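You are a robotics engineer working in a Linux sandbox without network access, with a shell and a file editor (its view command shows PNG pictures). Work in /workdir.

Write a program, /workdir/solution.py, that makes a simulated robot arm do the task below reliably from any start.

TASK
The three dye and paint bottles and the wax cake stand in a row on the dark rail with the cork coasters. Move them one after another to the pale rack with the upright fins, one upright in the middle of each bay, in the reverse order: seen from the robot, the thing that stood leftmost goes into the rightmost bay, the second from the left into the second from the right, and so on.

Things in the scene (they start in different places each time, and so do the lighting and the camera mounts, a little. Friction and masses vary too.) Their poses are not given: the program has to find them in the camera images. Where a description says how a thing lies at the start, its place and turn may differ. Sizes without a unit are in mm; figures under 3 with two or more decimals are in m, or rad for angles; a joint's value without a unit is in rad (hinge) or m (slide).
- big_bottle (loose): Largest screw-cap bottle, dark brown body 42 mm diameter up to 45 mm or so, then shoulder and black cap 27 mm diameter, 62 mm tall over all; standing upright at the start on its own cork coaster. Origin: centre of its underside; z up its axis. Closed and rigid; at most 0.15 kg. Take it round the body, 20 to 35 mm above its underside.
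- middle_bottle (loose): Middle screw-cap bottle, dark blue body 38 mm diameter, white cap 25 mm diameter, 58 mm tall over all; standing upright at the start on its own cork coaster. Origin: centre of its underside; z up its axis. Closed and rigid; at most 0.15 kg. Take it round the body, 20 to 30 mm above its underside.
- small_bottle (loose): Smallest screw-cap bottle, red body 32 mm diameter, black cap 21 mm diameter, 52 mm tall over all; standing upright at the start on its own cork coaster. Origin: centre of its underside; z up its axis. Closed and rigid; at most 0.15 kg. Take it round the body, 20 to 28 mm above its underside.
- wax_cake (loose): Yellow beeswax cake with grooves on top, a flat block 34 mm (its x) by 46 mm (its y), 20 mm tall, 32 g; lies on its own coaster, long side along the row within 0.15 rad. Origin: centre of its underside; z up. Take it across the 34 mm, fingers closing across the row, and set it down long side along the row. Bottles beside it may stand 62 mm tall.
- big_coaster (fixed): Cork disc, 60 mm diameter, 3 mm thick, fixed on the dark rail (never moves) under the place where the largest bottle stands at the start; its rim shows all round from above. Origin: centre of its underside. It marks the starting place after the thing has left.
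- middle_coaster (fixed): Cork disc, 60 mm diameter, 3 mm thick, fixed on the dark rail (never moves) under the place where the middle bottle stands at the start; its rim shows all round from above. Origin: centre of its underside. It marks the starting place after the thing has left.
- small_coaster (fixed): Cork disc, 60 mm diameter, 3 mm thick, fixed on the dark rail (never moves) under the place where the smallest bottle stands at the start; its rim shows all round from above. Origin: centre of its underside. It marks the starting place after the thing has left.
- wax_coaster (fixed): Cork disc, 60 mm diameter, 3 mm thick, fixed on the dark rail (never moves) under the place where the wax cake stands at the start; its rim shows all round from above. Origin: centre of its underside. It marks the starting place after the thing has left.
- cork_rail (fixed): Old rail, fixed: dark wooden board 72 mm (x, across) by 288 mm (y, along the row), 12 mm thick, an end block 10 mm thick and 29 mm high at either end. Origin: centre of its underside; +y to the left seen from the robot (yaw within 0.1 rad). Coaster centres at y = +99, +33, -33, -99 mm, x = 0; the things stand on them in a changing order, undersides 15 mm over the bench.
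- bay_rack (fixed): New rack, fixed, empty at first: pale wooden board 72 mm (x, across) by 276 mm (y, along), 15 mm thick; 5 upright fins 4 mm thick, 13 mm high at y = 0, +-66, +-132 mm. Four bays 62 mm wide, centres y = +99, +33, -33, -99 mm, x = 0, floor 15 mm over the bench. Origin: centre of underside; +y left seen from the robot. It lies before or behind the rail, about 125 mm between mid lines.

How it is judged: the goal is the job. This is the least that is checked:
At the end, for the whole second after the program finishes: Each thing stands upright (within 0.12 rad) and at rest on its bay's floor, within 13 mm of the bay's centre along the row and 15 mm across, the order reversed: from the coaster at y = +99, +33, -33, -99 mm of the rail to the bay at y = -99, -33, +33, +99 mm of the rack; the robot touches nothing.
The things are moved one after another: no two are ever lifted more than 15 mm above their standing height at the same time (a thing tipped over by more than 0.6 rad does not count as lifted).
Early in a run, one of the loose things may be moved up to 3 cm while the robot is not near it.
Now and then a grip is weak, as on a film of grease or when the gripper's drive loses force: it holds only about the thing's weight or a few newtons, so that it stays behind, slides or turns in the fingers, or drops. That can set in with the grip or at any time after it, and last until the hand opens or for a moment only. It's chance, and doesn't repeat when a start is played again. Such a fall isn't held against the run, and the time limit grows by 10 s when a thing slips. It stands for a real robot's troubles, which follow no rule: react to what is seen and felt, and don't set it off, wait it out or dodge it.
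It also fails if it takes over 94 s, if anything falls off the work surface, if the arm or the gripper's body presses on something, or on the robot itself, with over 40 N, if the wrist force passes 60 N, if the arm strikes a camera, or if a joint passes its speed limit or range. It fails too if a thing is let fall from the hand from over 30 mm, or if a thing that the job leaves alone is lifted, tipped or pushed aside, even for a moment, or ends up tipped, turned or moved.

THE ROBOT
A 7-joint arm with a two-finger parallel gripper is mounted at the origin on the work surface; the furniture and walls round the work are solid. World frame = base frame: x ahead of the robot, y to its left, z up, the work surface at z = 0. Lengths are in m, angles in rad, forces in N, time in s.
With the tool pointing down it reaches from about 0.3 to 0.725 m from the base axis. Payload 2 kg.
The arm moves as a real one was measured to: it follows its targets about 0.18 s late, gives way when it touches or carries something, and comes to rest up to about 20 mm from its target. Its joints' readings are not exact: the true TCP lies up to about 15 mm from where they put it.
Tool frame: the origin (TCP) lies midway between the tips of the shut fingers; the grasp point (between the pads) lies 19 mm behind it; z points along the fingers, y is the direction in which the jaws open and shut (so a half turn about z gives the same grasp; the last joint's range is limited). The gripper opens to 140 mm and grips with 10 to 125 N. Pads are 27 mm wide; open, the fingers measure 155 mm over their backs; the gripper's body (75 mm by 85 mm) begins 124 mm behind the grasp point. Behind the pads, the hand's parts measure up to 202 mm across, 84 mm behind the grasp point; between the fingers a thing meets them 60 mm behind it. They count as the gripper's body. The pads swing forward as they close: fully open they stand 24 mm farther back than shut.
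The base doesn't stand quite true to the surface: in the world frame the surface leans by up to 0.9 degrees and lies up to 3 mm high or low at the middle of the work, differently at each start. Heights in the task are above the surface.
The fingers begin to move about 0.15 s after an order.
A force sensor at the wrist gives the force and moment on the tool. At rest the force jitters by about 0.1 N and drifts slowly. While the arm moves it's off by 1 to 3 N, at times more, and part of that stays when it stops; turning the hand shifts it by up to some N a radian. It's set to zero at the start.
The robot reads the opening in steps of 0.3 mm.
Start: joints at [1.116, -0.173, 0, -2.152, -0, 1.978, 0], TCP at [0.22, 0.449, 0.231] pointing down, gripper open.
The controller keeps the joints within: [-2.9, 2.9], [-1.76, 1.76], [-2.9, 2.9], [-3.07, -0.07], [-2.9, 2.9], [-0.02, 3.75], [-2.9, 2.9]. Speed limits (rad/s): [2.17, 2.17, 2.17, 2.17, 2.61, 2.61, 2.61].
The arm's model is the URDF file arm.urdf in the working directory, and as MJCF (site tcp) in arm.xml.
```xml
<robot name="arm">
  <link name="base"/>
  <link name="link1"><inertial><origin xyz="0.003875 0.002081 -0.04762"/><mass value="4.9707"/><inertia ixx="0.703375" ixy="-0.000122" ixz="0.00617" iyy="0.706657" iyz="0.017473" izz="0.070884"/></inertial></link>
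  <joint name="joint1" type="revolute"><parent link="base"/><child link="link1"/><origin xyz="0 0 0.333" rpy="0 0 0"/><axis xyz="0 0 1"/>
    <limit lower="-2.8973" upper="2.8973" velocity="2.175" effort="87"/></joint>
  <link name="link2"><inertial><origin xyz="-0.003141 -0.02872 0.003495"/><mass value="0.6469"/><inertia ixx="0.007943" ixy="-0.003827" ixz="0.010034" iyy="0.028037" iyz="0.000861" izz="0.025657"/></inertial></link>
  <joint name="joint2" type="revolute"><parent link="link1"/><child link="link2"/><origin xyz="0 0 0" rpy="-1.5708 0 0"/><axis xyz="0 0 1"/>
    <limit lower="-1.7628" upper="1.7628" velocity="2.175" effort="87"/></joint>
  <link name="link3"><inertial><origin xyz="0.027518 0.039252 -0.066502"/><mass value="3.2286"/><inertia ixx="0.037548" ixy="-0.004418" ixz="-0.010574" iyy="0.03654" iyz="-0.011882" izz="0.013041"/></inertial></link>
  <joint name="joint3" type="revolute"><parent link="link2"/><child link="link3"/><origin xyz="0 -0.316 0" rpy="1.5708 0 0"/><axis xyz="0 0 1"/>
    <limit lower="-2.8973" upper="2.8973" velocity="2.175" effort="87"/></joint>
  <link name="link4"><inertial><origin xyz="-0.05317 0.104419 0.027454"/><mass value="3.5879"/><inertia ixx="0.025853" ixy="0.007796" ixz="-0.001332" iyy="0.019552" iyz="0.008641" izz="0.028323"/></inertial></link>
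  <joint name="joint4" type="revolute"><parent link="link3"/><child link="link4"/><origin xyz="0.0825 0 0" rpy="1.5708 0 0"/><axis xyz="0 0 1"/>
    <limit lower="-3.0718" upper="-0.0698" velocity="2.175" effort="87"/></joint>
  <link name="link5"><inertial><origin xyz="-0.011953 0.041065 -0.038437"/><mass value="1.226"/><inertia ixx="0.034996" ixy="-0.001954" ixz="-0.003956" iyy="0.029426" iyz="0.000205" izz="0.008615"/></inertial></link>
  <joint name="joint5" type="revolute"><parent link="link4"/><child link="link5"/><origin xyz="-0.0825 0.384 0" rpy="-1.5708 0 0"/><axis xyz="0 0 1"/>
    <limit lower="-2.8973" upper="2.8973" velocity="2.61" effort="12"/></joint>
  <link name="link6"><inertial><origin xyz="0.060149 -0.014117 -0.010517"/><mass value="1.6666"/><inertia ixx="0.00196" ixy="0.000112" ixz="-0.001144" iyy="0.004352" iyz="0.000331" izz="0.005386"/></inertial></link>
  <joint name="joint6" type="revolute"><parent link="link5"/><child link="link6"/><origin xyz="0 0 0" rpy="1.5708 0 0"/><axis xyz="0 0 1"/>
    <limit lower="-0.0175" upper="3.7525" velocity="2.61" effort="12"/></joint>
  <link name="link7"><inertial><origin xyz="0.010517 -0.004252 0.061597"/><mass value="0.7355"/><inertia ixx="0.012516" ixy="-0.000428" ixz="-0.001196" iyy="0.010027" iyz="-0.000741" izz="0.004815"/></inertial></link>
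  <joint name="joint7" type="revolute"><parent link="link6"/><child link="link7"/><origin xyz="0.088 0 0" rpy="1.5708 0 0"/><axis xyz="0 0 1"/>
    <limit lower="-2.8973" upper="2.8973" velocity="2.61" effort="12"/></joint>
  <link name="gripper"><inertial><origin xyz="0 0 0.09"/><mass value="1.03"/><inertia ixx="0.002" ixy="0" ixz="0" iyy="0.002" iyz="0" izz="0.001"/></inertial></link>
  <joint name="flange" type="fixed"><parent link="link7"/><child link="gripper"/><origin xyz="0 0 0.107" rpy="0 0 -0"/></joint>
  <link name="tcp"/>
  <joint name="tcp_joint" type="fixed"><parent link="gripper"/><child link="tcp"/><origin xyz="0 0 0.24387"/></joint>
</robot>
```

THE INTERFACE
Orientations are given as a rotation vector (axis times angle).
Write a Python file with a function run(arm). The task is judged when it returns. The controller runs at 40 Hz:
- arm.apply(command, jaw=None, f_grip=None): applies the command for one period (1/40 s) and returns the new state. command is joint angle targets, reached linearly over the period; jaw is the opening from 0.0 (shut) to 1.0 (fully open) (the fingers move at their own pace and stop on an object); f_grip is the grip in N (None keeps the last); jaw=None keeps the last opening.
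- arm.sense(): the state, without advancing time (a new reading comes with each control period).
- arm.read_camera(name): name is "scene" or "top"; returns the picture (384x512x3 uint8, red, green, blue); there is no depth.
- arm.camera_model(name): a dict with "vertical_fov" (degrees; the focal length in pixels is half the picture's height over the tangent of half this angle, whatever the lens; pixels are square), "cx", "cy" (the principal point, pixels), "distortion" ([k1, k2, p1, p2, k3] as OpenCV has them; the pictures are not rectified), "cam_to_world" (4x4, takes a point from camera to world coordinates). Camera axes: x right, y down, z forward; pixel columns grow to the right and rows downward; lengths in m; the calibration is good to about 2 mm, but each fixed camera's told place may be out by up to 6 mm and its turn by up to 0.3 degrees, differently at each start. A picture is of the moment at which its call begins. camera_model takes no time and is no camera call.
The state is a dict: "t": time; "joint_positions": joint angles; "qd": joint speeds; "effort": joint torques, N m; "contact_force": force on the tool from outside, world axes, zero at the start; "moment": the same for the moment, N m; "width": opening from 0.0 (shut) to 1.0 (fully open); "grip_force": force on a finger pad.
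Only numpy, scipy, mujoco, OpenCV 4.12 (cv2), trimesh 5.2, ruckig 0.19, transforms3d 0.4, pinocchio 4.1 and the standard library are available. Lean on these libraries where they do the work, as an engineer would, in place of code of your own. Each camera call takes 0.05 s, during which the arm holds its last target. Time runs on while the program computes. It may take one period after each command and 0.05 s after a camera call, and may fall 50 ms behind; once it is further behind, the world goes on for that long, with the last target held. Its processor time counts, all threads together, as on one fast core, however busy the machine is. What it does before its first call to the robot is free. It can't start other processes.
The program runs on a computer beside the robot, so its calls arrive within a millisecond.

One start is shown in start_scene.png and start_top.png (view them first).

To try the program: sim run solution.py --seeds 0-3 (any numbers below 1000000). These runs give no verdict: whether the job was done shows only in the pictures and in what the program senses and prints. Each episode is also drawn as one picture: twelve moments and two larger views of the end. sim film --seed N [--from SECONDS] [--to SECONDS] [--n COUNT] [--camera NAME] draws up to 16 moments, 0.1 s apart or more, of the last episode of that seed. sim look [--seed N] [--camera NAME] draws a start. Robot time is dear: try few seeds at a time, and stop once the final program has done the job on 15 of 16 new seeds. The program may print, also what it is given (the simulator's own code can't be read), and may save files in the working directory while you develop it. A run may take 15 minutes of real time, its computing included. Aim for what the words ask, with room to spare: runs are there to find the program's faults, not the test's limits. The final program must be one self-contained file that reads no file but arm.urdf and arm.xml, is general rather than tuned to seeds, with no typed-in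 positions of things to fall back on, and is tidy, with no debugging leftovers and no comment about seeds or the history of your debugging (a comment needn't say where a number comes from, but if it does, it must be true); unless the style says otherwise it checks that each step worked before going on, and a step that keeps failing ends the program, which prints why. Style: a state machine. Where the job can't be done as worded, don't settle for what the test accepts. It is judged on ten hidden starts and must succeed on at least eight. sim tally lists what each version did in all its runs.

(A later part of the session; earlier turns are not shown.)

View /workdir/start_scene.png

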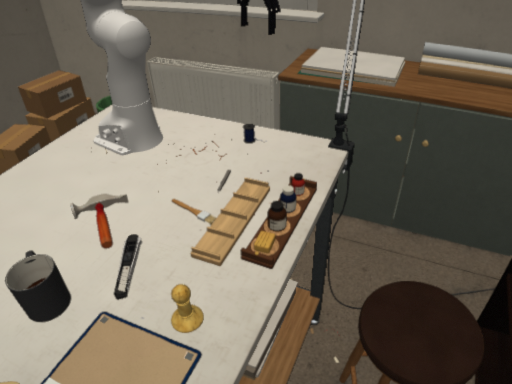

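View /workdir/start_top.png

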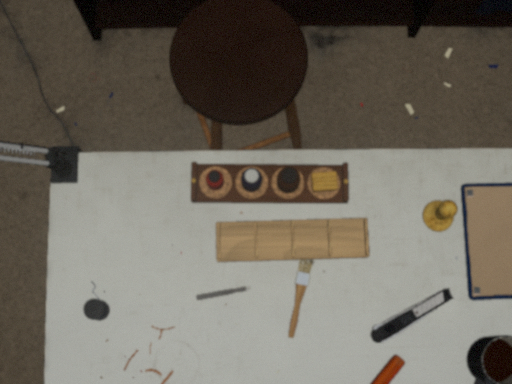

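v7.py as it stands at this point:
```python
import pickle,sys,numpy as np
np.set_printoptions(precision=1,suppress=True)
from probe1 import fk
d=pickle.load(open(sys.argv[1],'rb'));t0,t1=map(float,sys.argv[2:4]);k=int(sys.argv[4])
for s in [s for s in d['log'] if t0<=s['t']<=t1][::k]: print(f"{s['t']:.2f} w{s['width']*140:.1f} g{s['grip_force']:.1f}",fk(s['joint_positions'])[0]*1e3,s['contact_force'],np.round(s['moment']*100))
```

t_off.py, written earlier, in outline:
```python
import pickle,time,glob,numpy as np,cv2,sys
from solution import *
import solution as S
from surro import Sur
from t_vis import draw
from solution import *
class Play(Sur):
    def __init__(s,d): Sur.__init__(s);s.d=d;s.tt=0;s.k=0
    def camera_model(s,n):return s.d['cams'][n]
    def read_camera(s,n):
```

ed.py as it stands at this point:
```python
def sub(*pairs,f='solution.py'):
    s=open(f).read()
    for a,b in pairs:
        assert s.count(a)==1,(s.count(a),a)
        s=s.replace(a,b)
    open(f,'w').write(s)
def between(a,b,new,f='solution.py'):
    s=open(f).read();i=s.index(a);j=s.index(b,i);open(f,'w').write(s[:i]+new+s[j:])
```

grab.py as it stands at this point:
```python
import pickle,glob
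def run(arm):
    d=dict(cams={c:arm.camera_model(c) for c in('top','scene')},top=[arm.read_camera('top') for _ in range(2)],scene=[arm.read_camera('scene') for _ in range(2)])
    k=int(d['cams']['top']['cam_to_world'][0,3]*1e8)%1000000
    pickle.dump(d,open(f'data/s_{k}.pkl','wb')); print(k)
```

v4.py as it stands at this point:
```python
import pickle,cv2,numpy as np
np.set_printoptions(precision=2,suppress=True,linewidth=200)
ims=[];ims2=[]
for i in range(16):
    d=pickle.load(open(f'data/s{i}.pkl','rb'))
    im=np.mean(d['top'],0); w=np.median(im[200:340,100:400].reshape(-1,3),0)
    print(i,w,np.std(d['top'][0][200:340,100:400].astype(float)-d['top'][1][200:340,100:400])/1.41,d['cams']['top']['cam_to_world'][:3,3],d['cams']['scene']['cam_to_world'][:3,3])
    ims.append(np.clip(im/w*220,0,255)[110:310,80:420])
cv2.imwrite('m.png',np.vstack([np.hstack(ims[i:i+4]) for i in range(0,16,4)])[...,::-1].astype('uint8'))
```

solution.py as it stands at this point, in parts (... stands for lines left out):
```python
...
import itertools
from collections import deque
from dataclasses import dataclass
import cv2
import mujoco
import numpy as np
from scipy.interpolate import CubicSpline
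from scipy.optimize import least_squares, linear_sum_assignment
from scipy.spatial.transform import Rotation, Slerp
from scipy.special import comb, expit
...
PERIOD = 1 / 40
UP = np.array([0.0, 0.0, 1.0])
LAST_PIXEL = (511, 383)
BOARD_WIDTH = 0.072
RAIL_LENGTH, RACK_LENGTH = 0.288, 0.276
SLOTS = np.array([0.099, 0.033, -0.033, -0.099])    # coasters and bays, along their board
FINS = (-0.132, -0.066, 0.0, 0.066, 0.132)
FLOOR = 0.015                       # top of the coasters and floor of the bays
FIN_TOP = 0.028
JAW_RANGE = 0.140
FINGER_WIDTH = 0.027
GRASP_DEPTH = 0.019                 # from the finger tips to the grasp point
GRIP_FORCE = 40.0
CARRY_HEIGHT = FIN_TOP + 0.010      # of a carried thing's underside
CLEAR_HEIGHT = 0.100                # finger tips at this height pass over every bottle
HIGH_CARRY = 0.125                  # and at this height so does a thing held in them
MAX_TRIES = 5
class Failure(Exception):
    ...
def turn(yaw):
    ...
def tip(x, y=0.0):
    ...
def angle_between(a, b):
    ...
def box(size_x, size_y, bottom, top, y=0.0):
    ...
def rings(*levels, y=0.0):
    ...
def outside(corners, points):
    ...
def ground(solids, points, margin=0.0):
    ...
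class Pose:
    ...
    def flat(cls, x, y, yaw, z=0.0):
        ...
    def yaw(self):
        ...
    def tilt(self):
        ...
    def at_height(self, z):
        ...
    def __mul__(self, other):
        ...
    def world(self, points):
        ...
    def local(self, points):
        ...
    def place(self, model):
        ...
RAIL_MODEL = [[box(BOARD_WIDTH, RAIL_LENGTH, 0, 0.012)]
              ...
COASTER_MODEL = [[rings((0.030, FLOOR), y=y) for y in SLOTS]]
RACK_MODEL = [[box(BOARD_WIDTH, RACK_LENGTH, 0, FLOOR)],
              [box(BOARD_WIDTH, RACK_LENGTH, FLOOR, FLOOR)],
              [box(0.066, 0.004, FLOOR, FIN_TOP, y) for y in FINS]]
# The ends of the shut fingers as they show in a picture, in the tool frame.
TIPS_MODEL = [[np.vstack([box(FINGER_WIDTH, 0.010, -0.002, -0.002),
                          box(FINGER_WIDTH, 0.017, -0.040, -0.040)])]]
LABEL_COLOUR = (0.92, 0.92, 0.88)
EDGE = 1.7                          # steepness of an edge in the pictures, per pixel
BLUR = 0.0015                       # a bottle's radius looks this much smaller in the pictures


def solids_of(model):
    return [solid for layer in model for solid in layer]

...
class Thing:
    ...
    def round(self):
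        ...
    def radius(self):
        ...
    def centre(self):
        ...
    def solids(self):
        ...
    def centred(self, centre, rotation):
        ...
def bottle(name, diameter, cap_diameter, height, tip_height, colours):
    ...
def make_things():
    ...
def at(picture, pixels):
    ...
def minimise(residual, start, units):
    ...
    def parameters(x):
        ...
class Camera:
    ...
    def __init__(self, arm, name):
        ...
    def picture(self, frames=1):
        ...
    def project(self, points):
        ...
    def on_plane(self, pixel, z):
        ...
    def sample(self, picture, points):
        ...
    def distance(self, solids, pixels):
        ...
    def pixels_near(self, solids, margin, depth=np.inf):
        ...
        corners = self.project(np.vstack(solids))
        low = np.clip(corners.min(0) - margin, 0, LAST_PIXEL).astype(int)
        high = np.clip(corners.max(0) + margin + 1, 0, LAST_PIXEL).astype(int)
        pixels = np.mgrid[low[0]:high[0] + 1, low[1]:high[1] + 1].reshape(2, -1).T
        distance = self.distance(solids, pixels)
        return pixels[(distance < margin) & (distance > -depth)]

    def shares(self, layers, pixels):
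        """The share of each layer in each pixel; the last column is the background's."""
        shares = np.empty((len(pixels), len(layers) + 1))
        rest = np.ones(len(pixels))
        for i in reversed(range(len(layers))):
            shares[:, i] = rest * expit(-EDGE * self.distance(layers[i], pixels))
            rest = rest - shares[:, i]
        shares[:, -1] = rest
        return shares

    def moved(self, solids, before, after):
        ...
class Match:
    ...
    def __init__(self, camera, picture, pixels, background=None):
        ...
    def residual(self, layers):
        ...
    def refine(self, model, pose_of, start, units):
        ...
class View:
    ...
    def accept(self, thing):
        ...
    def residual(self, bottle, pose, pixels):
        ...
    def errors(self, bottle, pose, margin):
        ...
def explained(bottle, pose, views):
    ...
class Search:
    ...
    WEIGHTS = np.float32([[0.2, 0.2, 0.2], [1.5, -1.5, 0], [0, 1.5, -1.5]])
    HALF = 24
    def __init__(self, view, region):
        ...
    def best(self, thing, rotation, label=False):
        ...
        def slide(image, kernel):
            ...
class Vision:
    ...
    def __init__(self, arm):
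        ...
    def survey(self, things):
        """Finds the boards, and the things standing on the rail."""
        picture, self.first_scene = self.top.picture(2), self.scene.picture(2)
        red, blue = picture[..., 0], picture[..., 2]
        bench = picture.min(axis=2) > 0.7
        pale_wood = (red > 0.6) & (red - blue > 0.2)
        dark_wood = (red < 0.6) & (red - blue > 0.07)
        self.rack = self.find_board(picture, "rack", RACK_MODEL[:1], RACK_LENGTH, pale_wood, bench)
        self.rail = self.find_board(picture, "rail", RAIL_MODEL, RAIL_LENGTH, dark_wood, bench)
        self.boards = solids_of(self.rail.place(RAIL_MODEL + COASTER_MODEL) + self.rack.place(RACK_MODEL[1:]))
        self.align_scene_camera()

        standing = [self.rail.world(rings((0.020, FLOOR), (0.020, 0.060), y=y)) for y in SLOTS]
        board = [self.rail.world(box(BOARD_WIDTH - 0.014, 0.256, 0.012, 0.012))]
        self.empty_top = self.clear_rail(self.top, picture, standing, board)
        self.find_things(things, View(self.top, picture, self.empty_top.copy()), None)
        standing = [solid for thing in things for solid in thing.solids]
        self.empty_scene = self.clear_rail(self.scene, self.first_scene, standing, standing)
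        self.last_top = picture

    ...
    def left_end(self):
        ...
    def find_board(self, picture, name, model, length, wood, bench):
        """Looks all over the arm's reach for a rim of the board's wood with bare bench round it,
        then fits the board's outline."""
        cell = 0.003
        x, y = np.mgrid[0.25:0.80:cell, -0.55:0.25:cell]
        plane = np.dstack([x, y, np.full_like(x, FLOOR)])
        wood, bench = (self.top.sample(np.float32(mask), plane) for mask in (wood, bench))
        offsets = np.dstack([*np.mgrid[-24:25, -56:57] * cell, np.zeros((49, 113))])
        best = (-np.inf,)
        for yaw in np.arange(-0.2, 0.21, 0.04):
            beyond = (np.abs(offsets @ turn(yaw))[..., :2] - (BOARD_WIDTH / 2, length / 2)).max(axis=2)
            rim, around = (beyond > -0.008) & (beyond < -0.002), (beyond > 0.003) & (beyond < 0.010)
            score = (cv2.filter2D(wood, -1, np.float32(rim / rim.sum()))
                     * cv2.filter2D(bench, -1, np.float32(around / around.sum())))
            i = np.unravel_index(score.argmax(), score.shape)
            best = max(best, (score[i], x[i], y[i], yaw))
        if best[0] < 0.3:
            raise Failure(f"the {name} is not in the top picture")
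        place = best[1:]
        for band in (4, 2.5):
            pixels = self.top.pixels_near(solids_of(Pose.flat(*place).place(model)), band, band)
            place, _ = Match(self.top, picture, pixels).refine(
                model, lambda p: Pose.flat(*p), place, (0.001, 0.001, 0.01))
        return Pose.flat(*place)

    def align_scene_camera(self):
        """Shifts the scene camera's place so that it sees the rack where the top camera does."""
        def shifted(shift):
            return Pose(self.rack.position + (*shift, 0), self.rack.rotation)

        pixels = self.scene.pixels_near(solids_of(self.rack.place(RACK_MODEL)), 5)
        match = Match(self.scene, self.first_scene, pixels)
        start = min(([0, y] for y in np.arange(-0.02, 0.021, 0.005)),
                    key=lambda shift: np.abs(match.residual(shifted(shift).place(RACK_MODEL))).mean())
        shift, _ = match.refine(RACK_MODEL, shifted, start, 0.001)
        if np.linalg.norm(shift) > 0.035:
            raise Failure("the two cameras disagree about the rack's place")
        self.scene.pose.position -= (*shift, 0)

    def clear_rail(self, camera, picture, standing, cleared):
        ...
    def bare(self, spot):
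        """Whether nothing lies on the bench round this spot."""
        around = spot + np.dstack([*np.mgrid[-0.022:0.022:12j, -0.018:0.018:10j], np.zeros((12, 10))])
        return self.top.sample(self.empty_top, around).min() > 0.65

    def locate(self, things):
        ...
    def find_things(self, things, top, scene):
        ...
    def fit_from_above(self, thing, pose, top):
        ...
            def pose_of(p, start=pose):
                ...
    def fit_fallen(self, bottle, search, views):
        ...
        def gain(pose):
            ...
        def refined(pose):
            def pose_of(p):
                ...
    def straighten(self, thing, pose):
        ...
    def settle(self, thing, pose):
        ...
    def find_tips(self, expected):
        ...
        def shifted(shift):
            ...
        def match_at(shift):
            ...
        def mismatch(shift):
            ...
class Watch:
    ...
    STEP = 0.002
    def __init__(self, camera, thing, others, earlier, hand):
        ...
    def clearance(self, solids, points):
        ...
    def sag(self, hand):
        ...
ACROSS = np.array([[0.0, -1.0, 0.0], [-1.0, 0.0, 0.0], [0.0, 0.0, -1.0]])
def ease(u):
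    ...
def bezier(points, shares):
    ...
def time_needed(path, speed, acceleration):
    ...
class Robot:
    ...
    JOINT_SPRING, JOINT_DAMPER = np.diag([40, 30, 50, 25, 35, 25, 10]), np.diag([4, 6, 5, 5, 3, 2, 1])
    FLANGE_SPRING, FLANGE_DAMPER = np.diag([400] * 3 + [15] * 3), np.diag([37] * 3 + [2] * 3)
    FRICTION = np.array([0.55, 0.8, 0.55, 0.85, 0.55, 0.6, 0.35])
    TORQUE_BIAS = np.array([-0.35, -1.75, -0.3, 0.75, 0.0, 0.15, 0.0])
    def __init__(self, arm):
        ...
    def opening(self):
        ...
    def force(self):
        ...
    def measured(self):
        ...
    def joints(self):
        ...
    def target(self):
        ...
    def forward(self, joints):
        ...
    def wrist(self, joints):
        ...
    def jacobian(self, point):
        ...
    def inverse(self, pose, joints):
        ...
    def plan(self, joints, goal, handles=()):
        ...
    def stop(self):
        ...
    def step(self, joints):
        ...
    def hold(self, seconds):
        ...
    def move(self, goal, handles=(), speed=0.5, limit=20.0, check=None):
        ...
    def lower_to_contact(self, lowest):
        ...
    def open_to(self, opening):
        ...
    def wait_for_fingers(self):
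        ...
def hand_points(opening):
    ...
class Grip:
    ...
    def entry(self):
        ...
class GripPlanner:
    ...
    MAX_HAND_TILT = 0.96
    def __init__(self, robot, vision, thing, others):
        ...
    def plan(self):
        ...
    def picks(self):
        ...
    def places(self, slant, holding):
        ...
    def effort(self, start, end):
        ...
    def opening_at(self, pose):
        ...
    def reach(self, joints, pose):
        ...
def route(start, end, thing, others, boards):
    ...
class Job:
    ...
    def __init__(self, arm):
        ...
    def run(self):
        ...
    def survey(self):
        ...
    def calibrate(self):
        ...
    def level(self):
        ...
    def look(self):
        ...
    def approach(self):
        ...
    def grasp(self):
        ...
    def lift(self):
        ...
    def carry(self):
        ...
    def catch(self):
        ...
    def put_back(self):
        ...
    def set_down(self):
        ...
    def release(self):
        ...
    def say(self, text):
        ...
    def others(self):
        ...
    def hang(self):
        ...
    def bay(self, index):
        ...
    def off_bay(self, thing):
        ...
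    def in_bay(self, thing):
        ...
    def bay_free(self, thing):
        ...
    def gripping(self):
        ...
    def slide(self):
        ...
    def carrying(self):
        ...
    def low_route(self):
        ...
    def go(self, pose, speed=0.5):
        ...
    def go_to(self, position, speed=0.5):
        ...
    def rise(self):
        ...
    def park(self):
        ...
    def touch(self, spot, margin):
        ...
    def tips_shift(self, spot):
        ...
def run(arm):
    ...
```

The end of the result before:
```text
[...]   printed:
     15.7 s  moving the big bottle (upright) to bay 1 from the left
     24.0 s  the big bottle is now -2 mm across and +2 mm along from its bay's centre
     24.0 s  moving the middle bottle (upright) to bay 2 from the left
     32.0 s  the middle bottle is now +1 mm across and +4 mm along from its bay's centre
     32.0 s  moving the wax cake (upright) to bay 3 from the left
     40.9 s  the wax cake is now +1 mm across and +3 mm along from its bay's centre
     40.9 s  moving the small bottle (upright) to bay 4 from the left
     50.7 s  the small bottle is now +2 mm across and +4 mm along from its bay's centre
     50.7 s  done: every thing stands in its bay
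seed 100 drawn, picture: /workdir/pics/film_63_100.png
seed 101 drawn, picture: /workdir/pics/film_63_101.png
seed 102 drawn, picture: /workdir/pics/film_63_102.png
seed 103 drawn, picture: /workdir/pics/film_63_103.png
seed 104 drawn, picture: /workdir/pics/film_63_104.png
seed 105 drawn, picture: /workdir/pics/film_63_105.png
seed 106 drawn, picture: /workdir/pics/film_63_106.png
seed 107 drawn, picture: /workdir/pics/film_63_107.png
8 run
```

```bash
cd /workdir; (cat solution.py rec.py devrun.py) > dev.py; sim run dev.py --seeds 100 | tee o.txt; k=$(grep saved o.txt | awk '{print $2}'); python v7.py data/r_$k.pkl 2.6 8.4 4; cp data/r_$k.pkl data/d_x.pkl; sim film --seed 100 --from 3 --to 8.2 --n 8
```

```text
seed 100: ran (9.57 s, 0.44 s of it while the program computed)
  peaks (forces smoothed over 0.04 s; joint_speed as a share of its limit): {'wrist_N': 5.86, 'joint_speed': 0.63}
  printed:
      8.3 s  gave up in state 'calibrate': the fingers didn't meet the surface they felt for
    saved 142421
seed 100 drawn, picture: /workdir/pics/film_64_100.png
1 run
2.62 w0.0 g0.0 [538.2 -57.2 127.1] [-0.  -0.9 -0.8] [-17.  -2.  -3.]
2.72 w0.0 g0.0 [552.2 -79.2 122.1] [-0.3 -1.3  0.2] [-17.   2.  -1.]
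2.82 w0.0 g0.0 [563.4 -95.8 118.3] [0.8 0.1 0.3] [-15.  -2.  -1.]
2.92 w0.0 g0.0 [ 571.1 -107.1  115.5] [-0.1 -1.   0. ] [-15.   2.   1.]
3.02 w0.0 g0.0 [ 575.4 -113.6  113.9] [-0.2 -0.3  0.3] [-13.   3.  -0.]
3.12 w0.0 g0.0 [ 577.3 -116.3  113.4] [-0.  -0.3  0.2] [-9.  4. -2.]
3.22 w0.0 g0.0 [ 578.  -116.3  113.7] [-0.6  0.2  0.5] [-4.  8. -1.]
3.32 w0.0 g0.0 [ 578.  -116.   113.7] [-0.6  0.2  0.3] [-4.  8. -0.]
3.42 w0.0 g0.0 [ 576.7 -115.8  110.1] [-0.   0.2  2.3] [-4.  9. -0.]
3.52 w0.0 g0.0 [ 576.1 -115.7   96.9] [-0.1  0.4  2. ] [-3. 10. -1.]
3.62 w0.0 g0.0 [ 576.6 -115.8   75.8] [-0.7 -0.1  1.5] [-5.  7.  2.]
3.72 w0.0 g0.0 [ 576.6 -115.8   54.5] [-0.8 -0.1 -1.1] [-5.  8.  0.]
3.82 w0.0 g0.0 [ 576.5 -115.7   41.2] [-0.5  0.6 -1.7] [-6.  7. -1.]
3.92 w0.0 g0.0 [ 576.8 -115.5   38.9] [-0.1  0.2 -0.3] [-9. -5. -1.]
4.02 w0.0 g0.0 [ 578.2 -115.4   41.6] [-0.7  0.5  0.4] [-4.  8. -1.]
4.12 w0.0 g0.0 [ 578.6 -115.3   42.4] [0.  0.6 0.4] [-7.  1. -2.]
4.22 w0.0 g0.0 [ 577.1 -115.    40.7] [-0.4  0.4  0.4] [-5. 10.  1.]
4.32 w0.0 g0.0 [ 576.4 -114.8   38.3] [-0.5  0.2  0.3] [-5.  9.  1.]
4.42 w0.0 g0.0 [ 576.6 -114.7   35.7] [-0.5  0.1  0.2] [-6.  9.  0.]
4.52 w0.0 g0.0 [ 577.1 -114.5   33.1] [-0.2  0.   0.2] [-6.  6. -1.]
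4.62 w0.0 g0.0 [ 577.3 -114.5   30.7] [-0.7  0.1 -0.3] [-5.  6. -1.]
4.72 w0.0 g0.0 [ 577.4 -114.5   28.5] [-0.4 -0.3 -0.2] [-5.  6.  0.]
4.82 w0.0 g0.0 [ 577.3 -114.5   26.5] [-0.7  0.4  0.4] [-4.  9.  1.]
4.92 w0.0 g0.0 [ 577.2 -114.3   24.4] [-0.5  0.3  0.3] [-4.  8. -1.]
5.02 w0.0 g0.0 [ 577.4 -114.2   22.5] [-0.8  0.2  0.2] [-5.  6. -1.]
5.12 w-0.0 g1.9 [ 577.7 -114.2   20.8] [-4.3  0.1  5.5] [  5. 136.  -2.]
5.22 w-0.0 g1.9 [ 577.7 -114.1   20.9] [-1.9 -0.6  4.1] [-30.  63.   1.]
5.32 w-0.0 g1.5 [ 577.7 -114.2   20.9] [-1.6 -0.3  3.2] [-13.  50.  -1.]
5.42 w-0.0 g0.0 [ 579.  -114.3   24.8] [-1.1 -0.  -2. ] [-5.  9. -0.]
5.52 w-0.0 g0.0 [ 579.8 -114.5   36.8] [-0.5  0.4  0.5] [-4.  7.  0.]
5.62 w-0.0 g0.0 [ 579.8 -114.5   45.2] [-0.1 -0.   2.4] [-5.  5. -0.]
5.72 w-0.0 g0.0 [ 579.5 -114.4   45.6] [-0.6  0.1  0.3] [-4. 10. -0.]
5.92 w-0.0 g0.0 [ 579.1 -114.4   45.3] [-0.4  0.2 -0.2] [-5.  9.  0.]
6.02 w-0.0 g0.0 [ 579.6 -115.3   45.4] [-0.8  1.4  0.2] [11. 15.  2.]
6.12 w-0.0 g0.0 [ 583.5 -123.    46.1] [-1.6  1.7  0.8] [21. 20.  2.]
6.22 w-0.0 g0.0 [ 592.7 -141.5   47.2] [-1.2  2.4  0.7] [18. 19. -0.]
6.32 w-0.0 g0.0 [ 606.6 -170.    48. ] [-1.3  1.9  1.7] [10. 15. -0.]
6.42 w-0.0 g0.0 [ 623.2 -204.3   48.2] [-0.5  0.   0.2] [-3. 10. -2.]
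6.52 w0.0 g0.0 [ 640.1 -239.1   47.4] [-1.3 -1.   0.5] [-15.   7.  -1.]
6.62 w0.0 g0.0 [ 655.1 -269.6   46.1] [-0.3 -1.7  0.3] [-21.   0.  -2.]
6.72 w0.0 g0.0 [ 666.4 -292.7   44.9] [ 1.  -1.6 -0.2] [-26.  -3.   1.]
6.82 w0.0 g0.0 [ 673.3 -306.6   44.1] [ 0.2 -1.6 -0.2] [-25.  -1.  -2.]
6.92 w0.0 g0.0 [ 676.1 -311.8   44. ] [-0.1 -0.8 -0.1] [-20.   2.  -2.]
7.02 w0.0 g0.0 [ 676.6 -311.6   44.3] [0.  0.4 0.4] [-6.  1. -1.]
7.12 w-0.0 g0.0 [ 675.1 -310.9   40. ] [-0.3  0.2  1.2] [-7. 10.  1.]
7.22 w0.0 g0.0 [ 674.5 -310.5   31. ] [-0.5  0.2 -1.8] [-8.  8. -1.]
7.32 w-0.0 g0.0 [ 674.7 -310.6   29.1] [-0.4 -0.   0.7] [-7.  9.  1.]
7.42 w0.0 g0.0 [ 675.1 -310.9   29.2] [-0.6  0.3  0.3] [-7.  4.  1.]
7.52 w-0.0 g0.0 [ 675.1 -310.8   28.4] [-0.2 -0.1  0.3] [-5.  9.  0.]
7.62 w0.0 g0.0 [ 674.9 -310.7   27.1] [-0.4 -0.1  0.4] [-7.  9.  0.]
7.72 w-0.0 g0.0 [ 675.  -310.8   25. ] [-0.1  0.4  0.2] [-4.  7. -0.]
7.82 w0.0 g0.0 [ 675.3 -310.9   21.9] [-0.7  0.2  0.3] [-7.  9. -2.]
7.92 w0.0 g0.0 [ 675.4 -311.    18.6] [-0.3 -0.1  0.2] [-6.  7. -0.]
8.02 w0.0 g0.0 [ 675.4 -311.    16. ] [-0.4  0.2  0.1] [-7.  7.  2.]
8.12 w0.0 g0.0 [ 675.3 -310.9   14.5] [-0.5  0.1 -0. ] [-7.  8. -1.]
8.22 w-0.0 g0.0 [ 675.2 -310.9   13.4] [-0.3  0.   0.5] [-6. 10. -1.]
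picture: /workdir/pics/part_1_100.png
```

```bash
cd /workdir; cp data/r_142421.pkl data/keep100.pkl; cat > t_b.py <<'E'
from t_off import *
d=pickle.load(open('data/keep100.pkl','rb'));a=Play(d);J=Job(a);J.survey();V=J.vision
print(V.rack.position*1e3,V.rack.yaw,V.rail.position*1e3,V.rail.yaw,V.top.white,V.top.black)
L=V.rail.place(RAIL_MODEL+COASTER_MODEL)+V.rack.place(RACK_MODEL);c=(V.rail.position+V.rack.position)/2
cv2.imwrite('m.png',np.hstack([draw(V.top,V.last_top,L,c,220,140),draw(V.scene,V.first_scene,L,c,180,140)]))
E
python t_b.py
```

View /workdir/m.png

```text
[ 614.8 -205.1    0. ] 0.3858992168590186 [ 455.1 -138.2    0. ] -0.09353164626087176 [160.8 164.6 165.4] [12.5  8.6  6.3]
```

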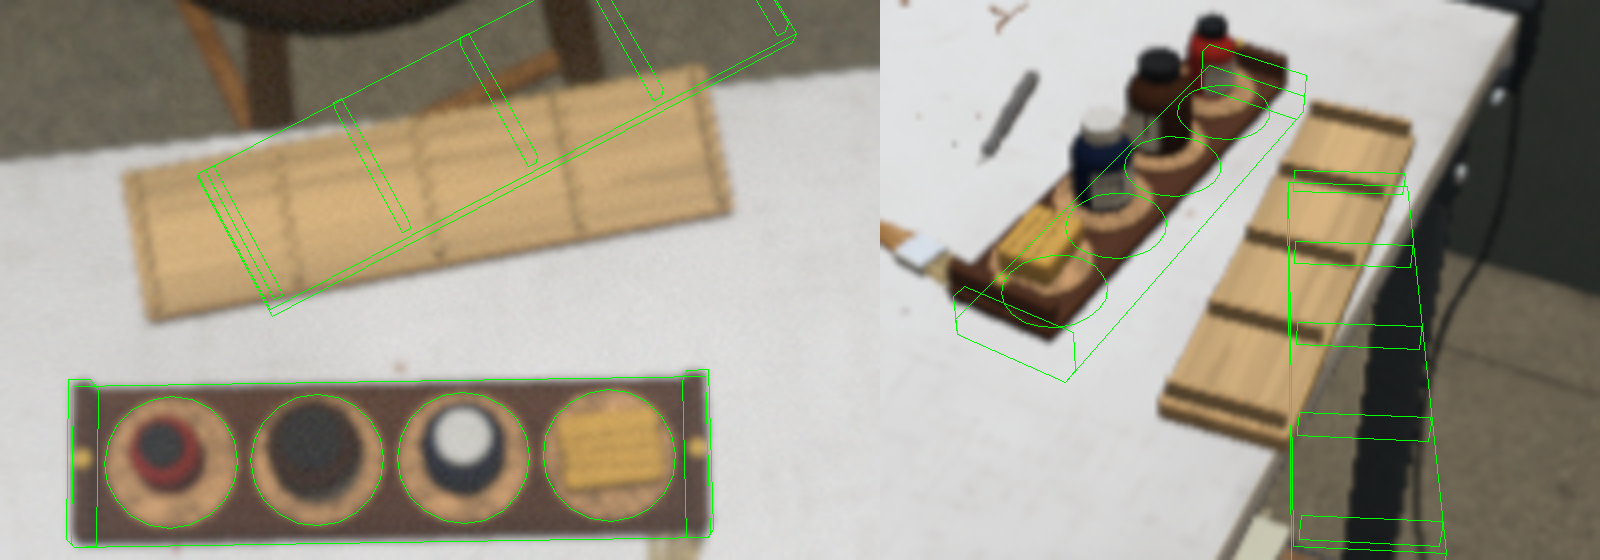

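```bash
cd /workdir; python - <<'E'
from ed import *
sub(('''            pixels = self.top.pixels_near(solids_of(Pose.flat(*place).place(model)), band, band)
            place, _ = Match(self.top, picture, pixels).refine(
                model, lambda p: Pose.flat(*p), place, (0.001, 0.001, 0.01))
''','''            pixels = self.top.pixels_on_bench(picture, solids_of(Pose.flat(*place).place(model)), band, band)
            place, _ = Match(self.top, picture, pixels).refine(
                model, lambda p: Pose.flat(*p), place, (0.001, 0.001, 0.01))
        if np.any(np.abs(place - best[1:]) > (0.012, 0.012, 0.08)):
            raise Failure(f"the {name}'s outline doesn't fit the top picture")
'''),
('''    def shares(self, layers, pixels):''','''    def pixels_on_bench(self, picture, solids, margin, depth=np.inf):
        """Like pixels_near, without the stretches of outline that have no bare bench beyond them."""
        beyond = self.pixels_near(solids, 6, -3.5)
        u, v = beyond[at(picture, beyond).min(axis=1) < BENCH].T
        cluttered = np.zeros(picture.shape[:2], np.uint8)
        cluttered[v, u] = 1
        cluttered = cv2.dilate(cluttered, cv2.getStructuringElement(cv2.MORPH_ELLIPSE, (17, 17)))
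        pixels = self.pixels_near(solids, margin, depth)
        return pixels[(at(cluttered, pixels) == 0) | (self.distance(solids, pixels) < -4)]

    def shares(self, layers, pixels):'''),
("bench = picture.min(axis=2) > 0.7","bench = picture.min(axis=2) > BENCH"),
("around).min() > 0.65","around).min() > BENCH"),
("EDGE = 1.7 ","BENCH = 0.7                         # bare bench is brighter than this in every colour\nEDGE = 1.7 "),
('''        start = min(([0, y] for y in np.arange(-0.02, 0.021, 0.005)),
                    key=lambda shift: np.abs(match.residual(shifted(shift).place(RACK_MODEL))).mean())
        shift, _ = match.refine(RACK_MODEL, shifted, start, 0.001)
''','''        shift = min(itertools.product(np.linspace(-0.015, 0.015, 7), np.linspace(-0.02, 0.02, 9)),
                    key=lambda shift: np.abs(match.residual(shifted(shift).place(RACK_MODEL))).mean())
        pixels = self.scene.pixels_on_bench(self.first_scene, solids_of(shifted(shift).place(RACK_MODEL)), 4)
        shift, _ = Match(self.scene, self.first_scene, pixels).refine(RACK_MODEL, shifted, shift, 0.001)
'''))
E
sim run grab.py --seeds 200-239 | grep -c ran
cat > t_s.py <<'E'
from t_off import *
o=[]
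for f in [f'data/s{i}.pkl' for i in range(16)]+['data/keep100.pkl']+sorted(glob.glob('data/s_*.pkl')):
    d=pickle.load(open(f,'rb'))
    if 'pics' not in d:d['pics']=[(0,c,p) for c in('top','scene') for p in d[c]]
    a=Play(d);J=Job(a);V=J.vision;p0=V.scene.pose.position.copy();t=time.process_time()
    try:J.survey()
    except Failure as e:print(f,e);continue
    t=time.process_time()-t
    off=np.array([V.rail.local(th.pose.position)-(0,SLOTS[3-th.bay],FLOOR) for th in J.things])*1e3
    vw=(View(V.top,V.last_top,V.empty_top),View(V.scene,V.first_scene,V.empty_scene))
    ends=V.rail.world([(0, side * (RAIL_LENGTH / 2 + 0.035), 0) for side in (1, -1)])
    print(f[5:-4],round(t,2),V.rail.position[:2]*1e3,f'{V.rail.yaw:.3f}',V.rack.position[:2]*1e3,f'{V.rack.yaw:.3f}',(V.scene.pose.position-p0)[:2]*1e3,np.abs(off).max(0),round(max(th.pose.tilt for th in J.things),2),f'{J.things[0].pose.yaw-V.rail.yaw:.2f}',[int(V.bare(e)) for e in ends])
    o.append((V.rack.position[0],np.vstack([draw(V.top,V.last_top,V.rack.place(RACK_MODEL),V.rack.position,170,70,3),draw(V.scene,V.first_scene,V.rack.place(RACK_MODEL),V.rack.position,102,110,5)])))
o=[x[1] for x in sorted(o,key=lambda x:-x[0])]
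cv2.imwrite('m.png',np.vstack([np.hstack(o[:3]),np.hstack(o[3:6])]))
E
OMP_NUM_THREADS=1 python t_s.py
```

View /workdir/m.png

```text
40
s0 0.83 [ 447.5 -223.5] -0.102 [ 568.8 -137.4] 0.043 [  8.3 -10.2] [0.6 0.4 0. ] 0.0 -0.02 [1, 1]
s1 0.67 [ 548.2 -127.5] 0.090 [430.4 -46.3] -0.020 [-7.9 10.3] [1.5 0.5 0. ] 0.0 0.15 [1, 1]
s2 0.63 [ 449. -197.] -0.085 [ 579.4 -135.3] -0.091 [ 6.3 -0.5] [0.3 0.9 0. ] 0.0 -0.03 [1, 1]
s3 0.72 [ 568.8 -233.3] 0.018 [ 441.4 -234.1] -0.067 [-3.5  3.6] [1.1 0.9 0. ] 0.0 0.01 [1, 1]
s4 0.69 [ 446.9 -148.9] -0.089 [ 548.7 -170.9] -0.068 [1. 1.] [1.5 0.7 0. ] 0.0 0.00 [1, 1]
s5 0.71 [ 565.7 -226. ] -0.051 [ 448.7 -102.5] -0.099 [1.2 3. ] [1.6 1.1 0. ] 0.0 0.07 [1, 1]
s6 0.65 [ 443.9 -239.7] -0.022 [ 556.6 -192.7] -0.028 [ 0.3 -5.8] [1.5 0.1 0. ] 0.0 -0.00 [1, 1]
s7 0.6 [552.1 -99.8] -0.052 [425.  -77.5] 0.066 [ 0.1 -4.7] [1.4 0.9 0. ] 0.0 -0.04 [1, 1]
s8 0.54 [435.6 -74.6] 0.057 [ 562.3 -208.8] -0.024 [-5.4  1.7] [0.4 0.7 0. ] 0.0 -0.10 [1, 1]
s9 0.52 [ 568.9 -103. ] 0.057 [ 455.6 -189.6] 0.081 [10.3 -1. ] [0.9 0.4 0. ] 0.0 0.11 [1, 1]
s10 0.55 [ 451.5 -202.1] -0.074 [ 572.3 -234.4] 0.064 [-2.5 -3.7] [1.2 1.1 0. ] 0.0 0.11 [1, 1]
s11 0.51 [ 434.8 -202.6] -0.094 [ 544.6 -153.9] -0.070 [-6.   6.3] [1.2 0.7 0. ] 0.0 0.05 [1, 1]
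s12 0.79 [ 563.7 -214.2] -0.068 [457.4 -72.3] -0.080 [-4.  12.2] [1.8 0.3 0. ] 0.0 -0.09 [1, 1]
s13 0.65 [562.  -97.5] -0.047 [453.1 -58.9] -0.101 [10.   2.2] [1.  0.6 0. ] 0.0 0.12 [1, 1]
s14 0.67 [ 551.9 -163.6] 0.079 [ 447.6 -171.8] 0.046 [1.4 4.5] [2.3 1.  0. ] 0.0 -0.01 [1, 1]
s15 0.65 [447.9 -99.4] -0.092 [ 554.5 -189.1] -0.032 [-1.1 11.6] [1.1 1.  0. ] 0.0 0.01 [1, 0]
keep100 0.7 [ 455.1 -138.4] -0.093 [ 577.4 -168.3] 0.083 [ -9.3 -10.9] [2.9 0.6 0. ] 0.0 0.13 [1, 1]
s_122124 0.61 [ 446.6 -150. ] -0.049 [ 576.7 -207.3] 0.088 [ 0.  -3.6] [0.4 0.7 0. ] 0.0 0.07 [1, 1]
s_124428 0.53 [ 450.4 -200.9] -0.063 [ 555.  -255.7] -0.082 [ 4.9 -2.9] [2.4 0.8 0. ] 0.0 0.04 [1, 1]
s_144942 0.62 [ 452.6 -107.7] 0.032 [ 558.6 -154.7] 0.049 [3.5 1.5] [0.2 0.5 0. ] 0.0 -0.06 [1, 1]
s_178777 0.66 [ 578.7 -203.5] -0.019 [474.1 -71.8] -0.074 [ 8.3 -0.3] [0.7 0.5 0. ] 0.0 0.03 [1, 1]
s_178817 0.56 [474.7 -29.1] -0.039 [ 574.9 -188.2] -0.029 [-6.2  7.7] [1.5 0.9 0. ] 0.0 0.10 [1, 1]
s_196159 0.6 [ 573.7 -149.4] -0.074 [ 441.7 -195.3] 0.088 [ 1.5 -0.5] [1.8 1.  0. ] 0.0 0.00 [1, 1]
s_239880 0.51 [ 450.  -109.1] -0.059 [ 556.8 -246.6] -0.050 [ 3.5 -3.6] [1.2 0.9 0. ] 0.0 0.01 [1, 0]
s_247962 0.59 [ 447.1 -172.5] -0.034 [ 575.3 -240.3] 0.074 [-4.   5.1] [0.7 0.7 0. ] 0.0 -0.01 [1, 1]
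s_302292 0.6 [ 577.3 -248.1] 0.077 [ 440.5 -123.2] 0.011 [-4.7 -7.1] [1.8 1.1 0. ] 0.0 -0.11 [1, 1]
s_329313 0.67 [432.8 -93.7] 0.017 [ 541.9 -139.3] -0.030 [-10.2  -5.7] [0.8 0.4 0. ] 0.0 -0.01 [1, 1]
s_345635 0.61 [ 450.1 -125.3] 0.007 [ 577.2 -127.4] 0.088 [-7.2 -7.1] [0.4 0.4 0. ] 0.0 0.02 [1, 1]
s_395402 0.62 [ 445.2 -201. ] -0.051 [ 568.9 -133.7] -0.007 [-8.9 10.7] [0.8 0.3 0. ] 0.0 -0.07 [1, 1]
s_423282 0.54 [ 547.5 -267.7] -0.048 [ 439.2 -125.3] -0.029 [-3.  -1.1] [1. 1. 0.] 0.0 0.12 [1, 1]
s_426169 0.59 [ 435.4 -173.1] 0.078 [ 569.5 -123.9] -0.098 [-6.5  1. ] [0.7 0.4 0. ] 0.0 0.05 [1, 1]
s_445827 0.77 [ 587.4 -198.5] -0.081 [ 453.8 -217. ] -0.030 [8.3 0.8] [1.1 0.9 0. ] 0.0 -0.17 [1, 1]
s_467624 0.7 [ 565.  -197.4] 0.057 [ 447.5 -190. ] 0.025 [ 4.7 -3.2] [2.  0.4 0. ] 0.0 -0.05 [1, 1]
s_480388 0.68 [ 556.3 -227.4] -0.031 [ 436.2 -159.9] 0.088 [-8.3 -0.3] [1.6 0.8 0. ] 0.0 -0.13 [1, 1]
s_500284 0.74 [ 454.9 -123.3] 0.067 [ 582.3 -244.2] -0.089 [ 7.3 -9.2] [0.9 1.2 0. ] 0.0 0.11 [1, 1]
s_533200 0.72 [ 449.2 -169.6] -0.046 [ 557.7 -152.6] -0.069 [  2.2 -18. ] [2.2 1.  0. ] 0.0 0.06 [1, 1]
s_543682 0.55 [ 569.1 -236.8] -0.040 [ 452.1 -162.3] 0.029 [-5.   9.2] [1.6 1.2 0. ] 0.0 -0.01 [1, 1]
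s_563975 0.79 [ 439.7 -221.9] 0.054 [ 559.9 -246.7] -0.058 [-3.3  4.8] [2.8 0.8 0. ] 0.0 0.07 [1, 1]
s_614233 0.61 [ 559.  -184.4] 0.028 [ 448.6 -135.5] -0.006 [  7.3 -15.9] [1.  0.5 0. ] 0.0 -0.05 [1, 1]
s_630545 0.51 [ 565.2 -158.2] 0.047 [ 452.9 -188.2] 0.015 [-1.1  2.2] [0.5 0.4 0. ] 0.0 -0.05 [1, 1]
s_660461 0.53 [ 446.8 -184.3] 0.038 [ 566.4 -211.1] 0.070 [-0.7 11.3] [0.3 0.2 0. ] 0.0 -0.01 [1, 1]
s_675608 0.55 [ 564.6 -118.4] 0.103 [ 445.5 -186.5] -0.063 [-6.1  9.8] [1.8 1.  0. ] 0.0 -0.03 [1, 1]
s_676330 0.54 [ 560.  -134.9] 0.101 [ 441.8 -186.2] 0.081 [6.4 4.6] [0.6 0.8 0. ] 0.0 -0.04 [1, 1]
s_690876 0.72 [ 439.8 -191.9] 0.030 [557.8 -78.1] -0.062 [-11.9  10.3] [0.5 0.7 0. ] 0.0 0.14 [1, 1]
s_735422 0.73 [ 450.6 -110.6] 0.022 [567.1 -71.9] -0.001 [2.3 2.6] [1.  0.6 0. ] 0.0 0.02 [1, 1]
s_755344 0.68 [ 449.3 -229.6] 0.068 [ 567.6 -240.5] 0.014 [-9.  -0.6] [0.9 0.7 0. ] 0.0 -0.03 [1, 1]
s_832664 0.57 [ 565.1 -139.8] -0.099 [ 439.7 -153.8] 0.039 [  4.9 -13.3] [0.9 1.7 0. ] 0.0 0.08 [1, 1]
s_839690 0.49 [ 543.9 -163.9] -0.009 [ 433.2 -174.4] -0.026 [-8.4  9.2] [1.6 2.  0. ] 0.0 0.04 [1, 1]
s_861608 0.46 [ 447.7 -148.1] -0.057 [558.4 -67.2] 0.047 [-10.   14.4] [0.7 0.2 0. ] 0.0 0.03 [1, 1]
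s_87796 0.53 [ 470.9 -182.7] -0.018 [ 581.3 -224.2] -0.087 [ 0.2 -0.1] [0.4 0.5 0. ] 0.0 0.01 [1, 1]
s_88488 0.49 [ 432.  -164.6] 0.015 [ 549.6 -196.8] -0.040 [-6.6 -1.2] [1.  0.8 0. ] 0.0 0.02 [1, 1]
s_894489 0.61 [ 557.3 -155.3] -0.018 [ 442. -115.] -0.083 [-8.8 15.2] [0.6 0.9 0. ] 0.0 0.05 [1, 1]
s_896359 0.6 [ 445.6 -131.8] -0.065 [ 560.9 -180.2] -0.021 [ 1.4 -7. ] [0.9 0.3 0. ] 0.0 0.01 [1, 1]
s_910028 0.6 [ 439.9 -221.6] 0.027 [559.5 -84.6] 0.013 [-4.9  4.4] [1.1 0.9 0. ] 0.0 0.00 [1, 1]
s_928636 0.53 [ 553.3 -128.4] 0.085 [ 451.1 -207.9] 0.095 [-4.  -0.6] [1.1 0.3 0. ] 0.0 0.02 [1, 1]
s_982857 0.54 [ 448.9 -138.8] 0.027 [ 558.9 -218.2] -0.075 [-1.5 -6. ] [1.6 0.4 0. ] 0.0 0.00 [1, 1]
s_992463 0.64 [ 450.2 -144.7] 0.014 [ 556.8 -194.8] 0.005 [-8.1  4.6] [0.8 0.7 0. ] 0.0 -0.06 [1, 1]
```

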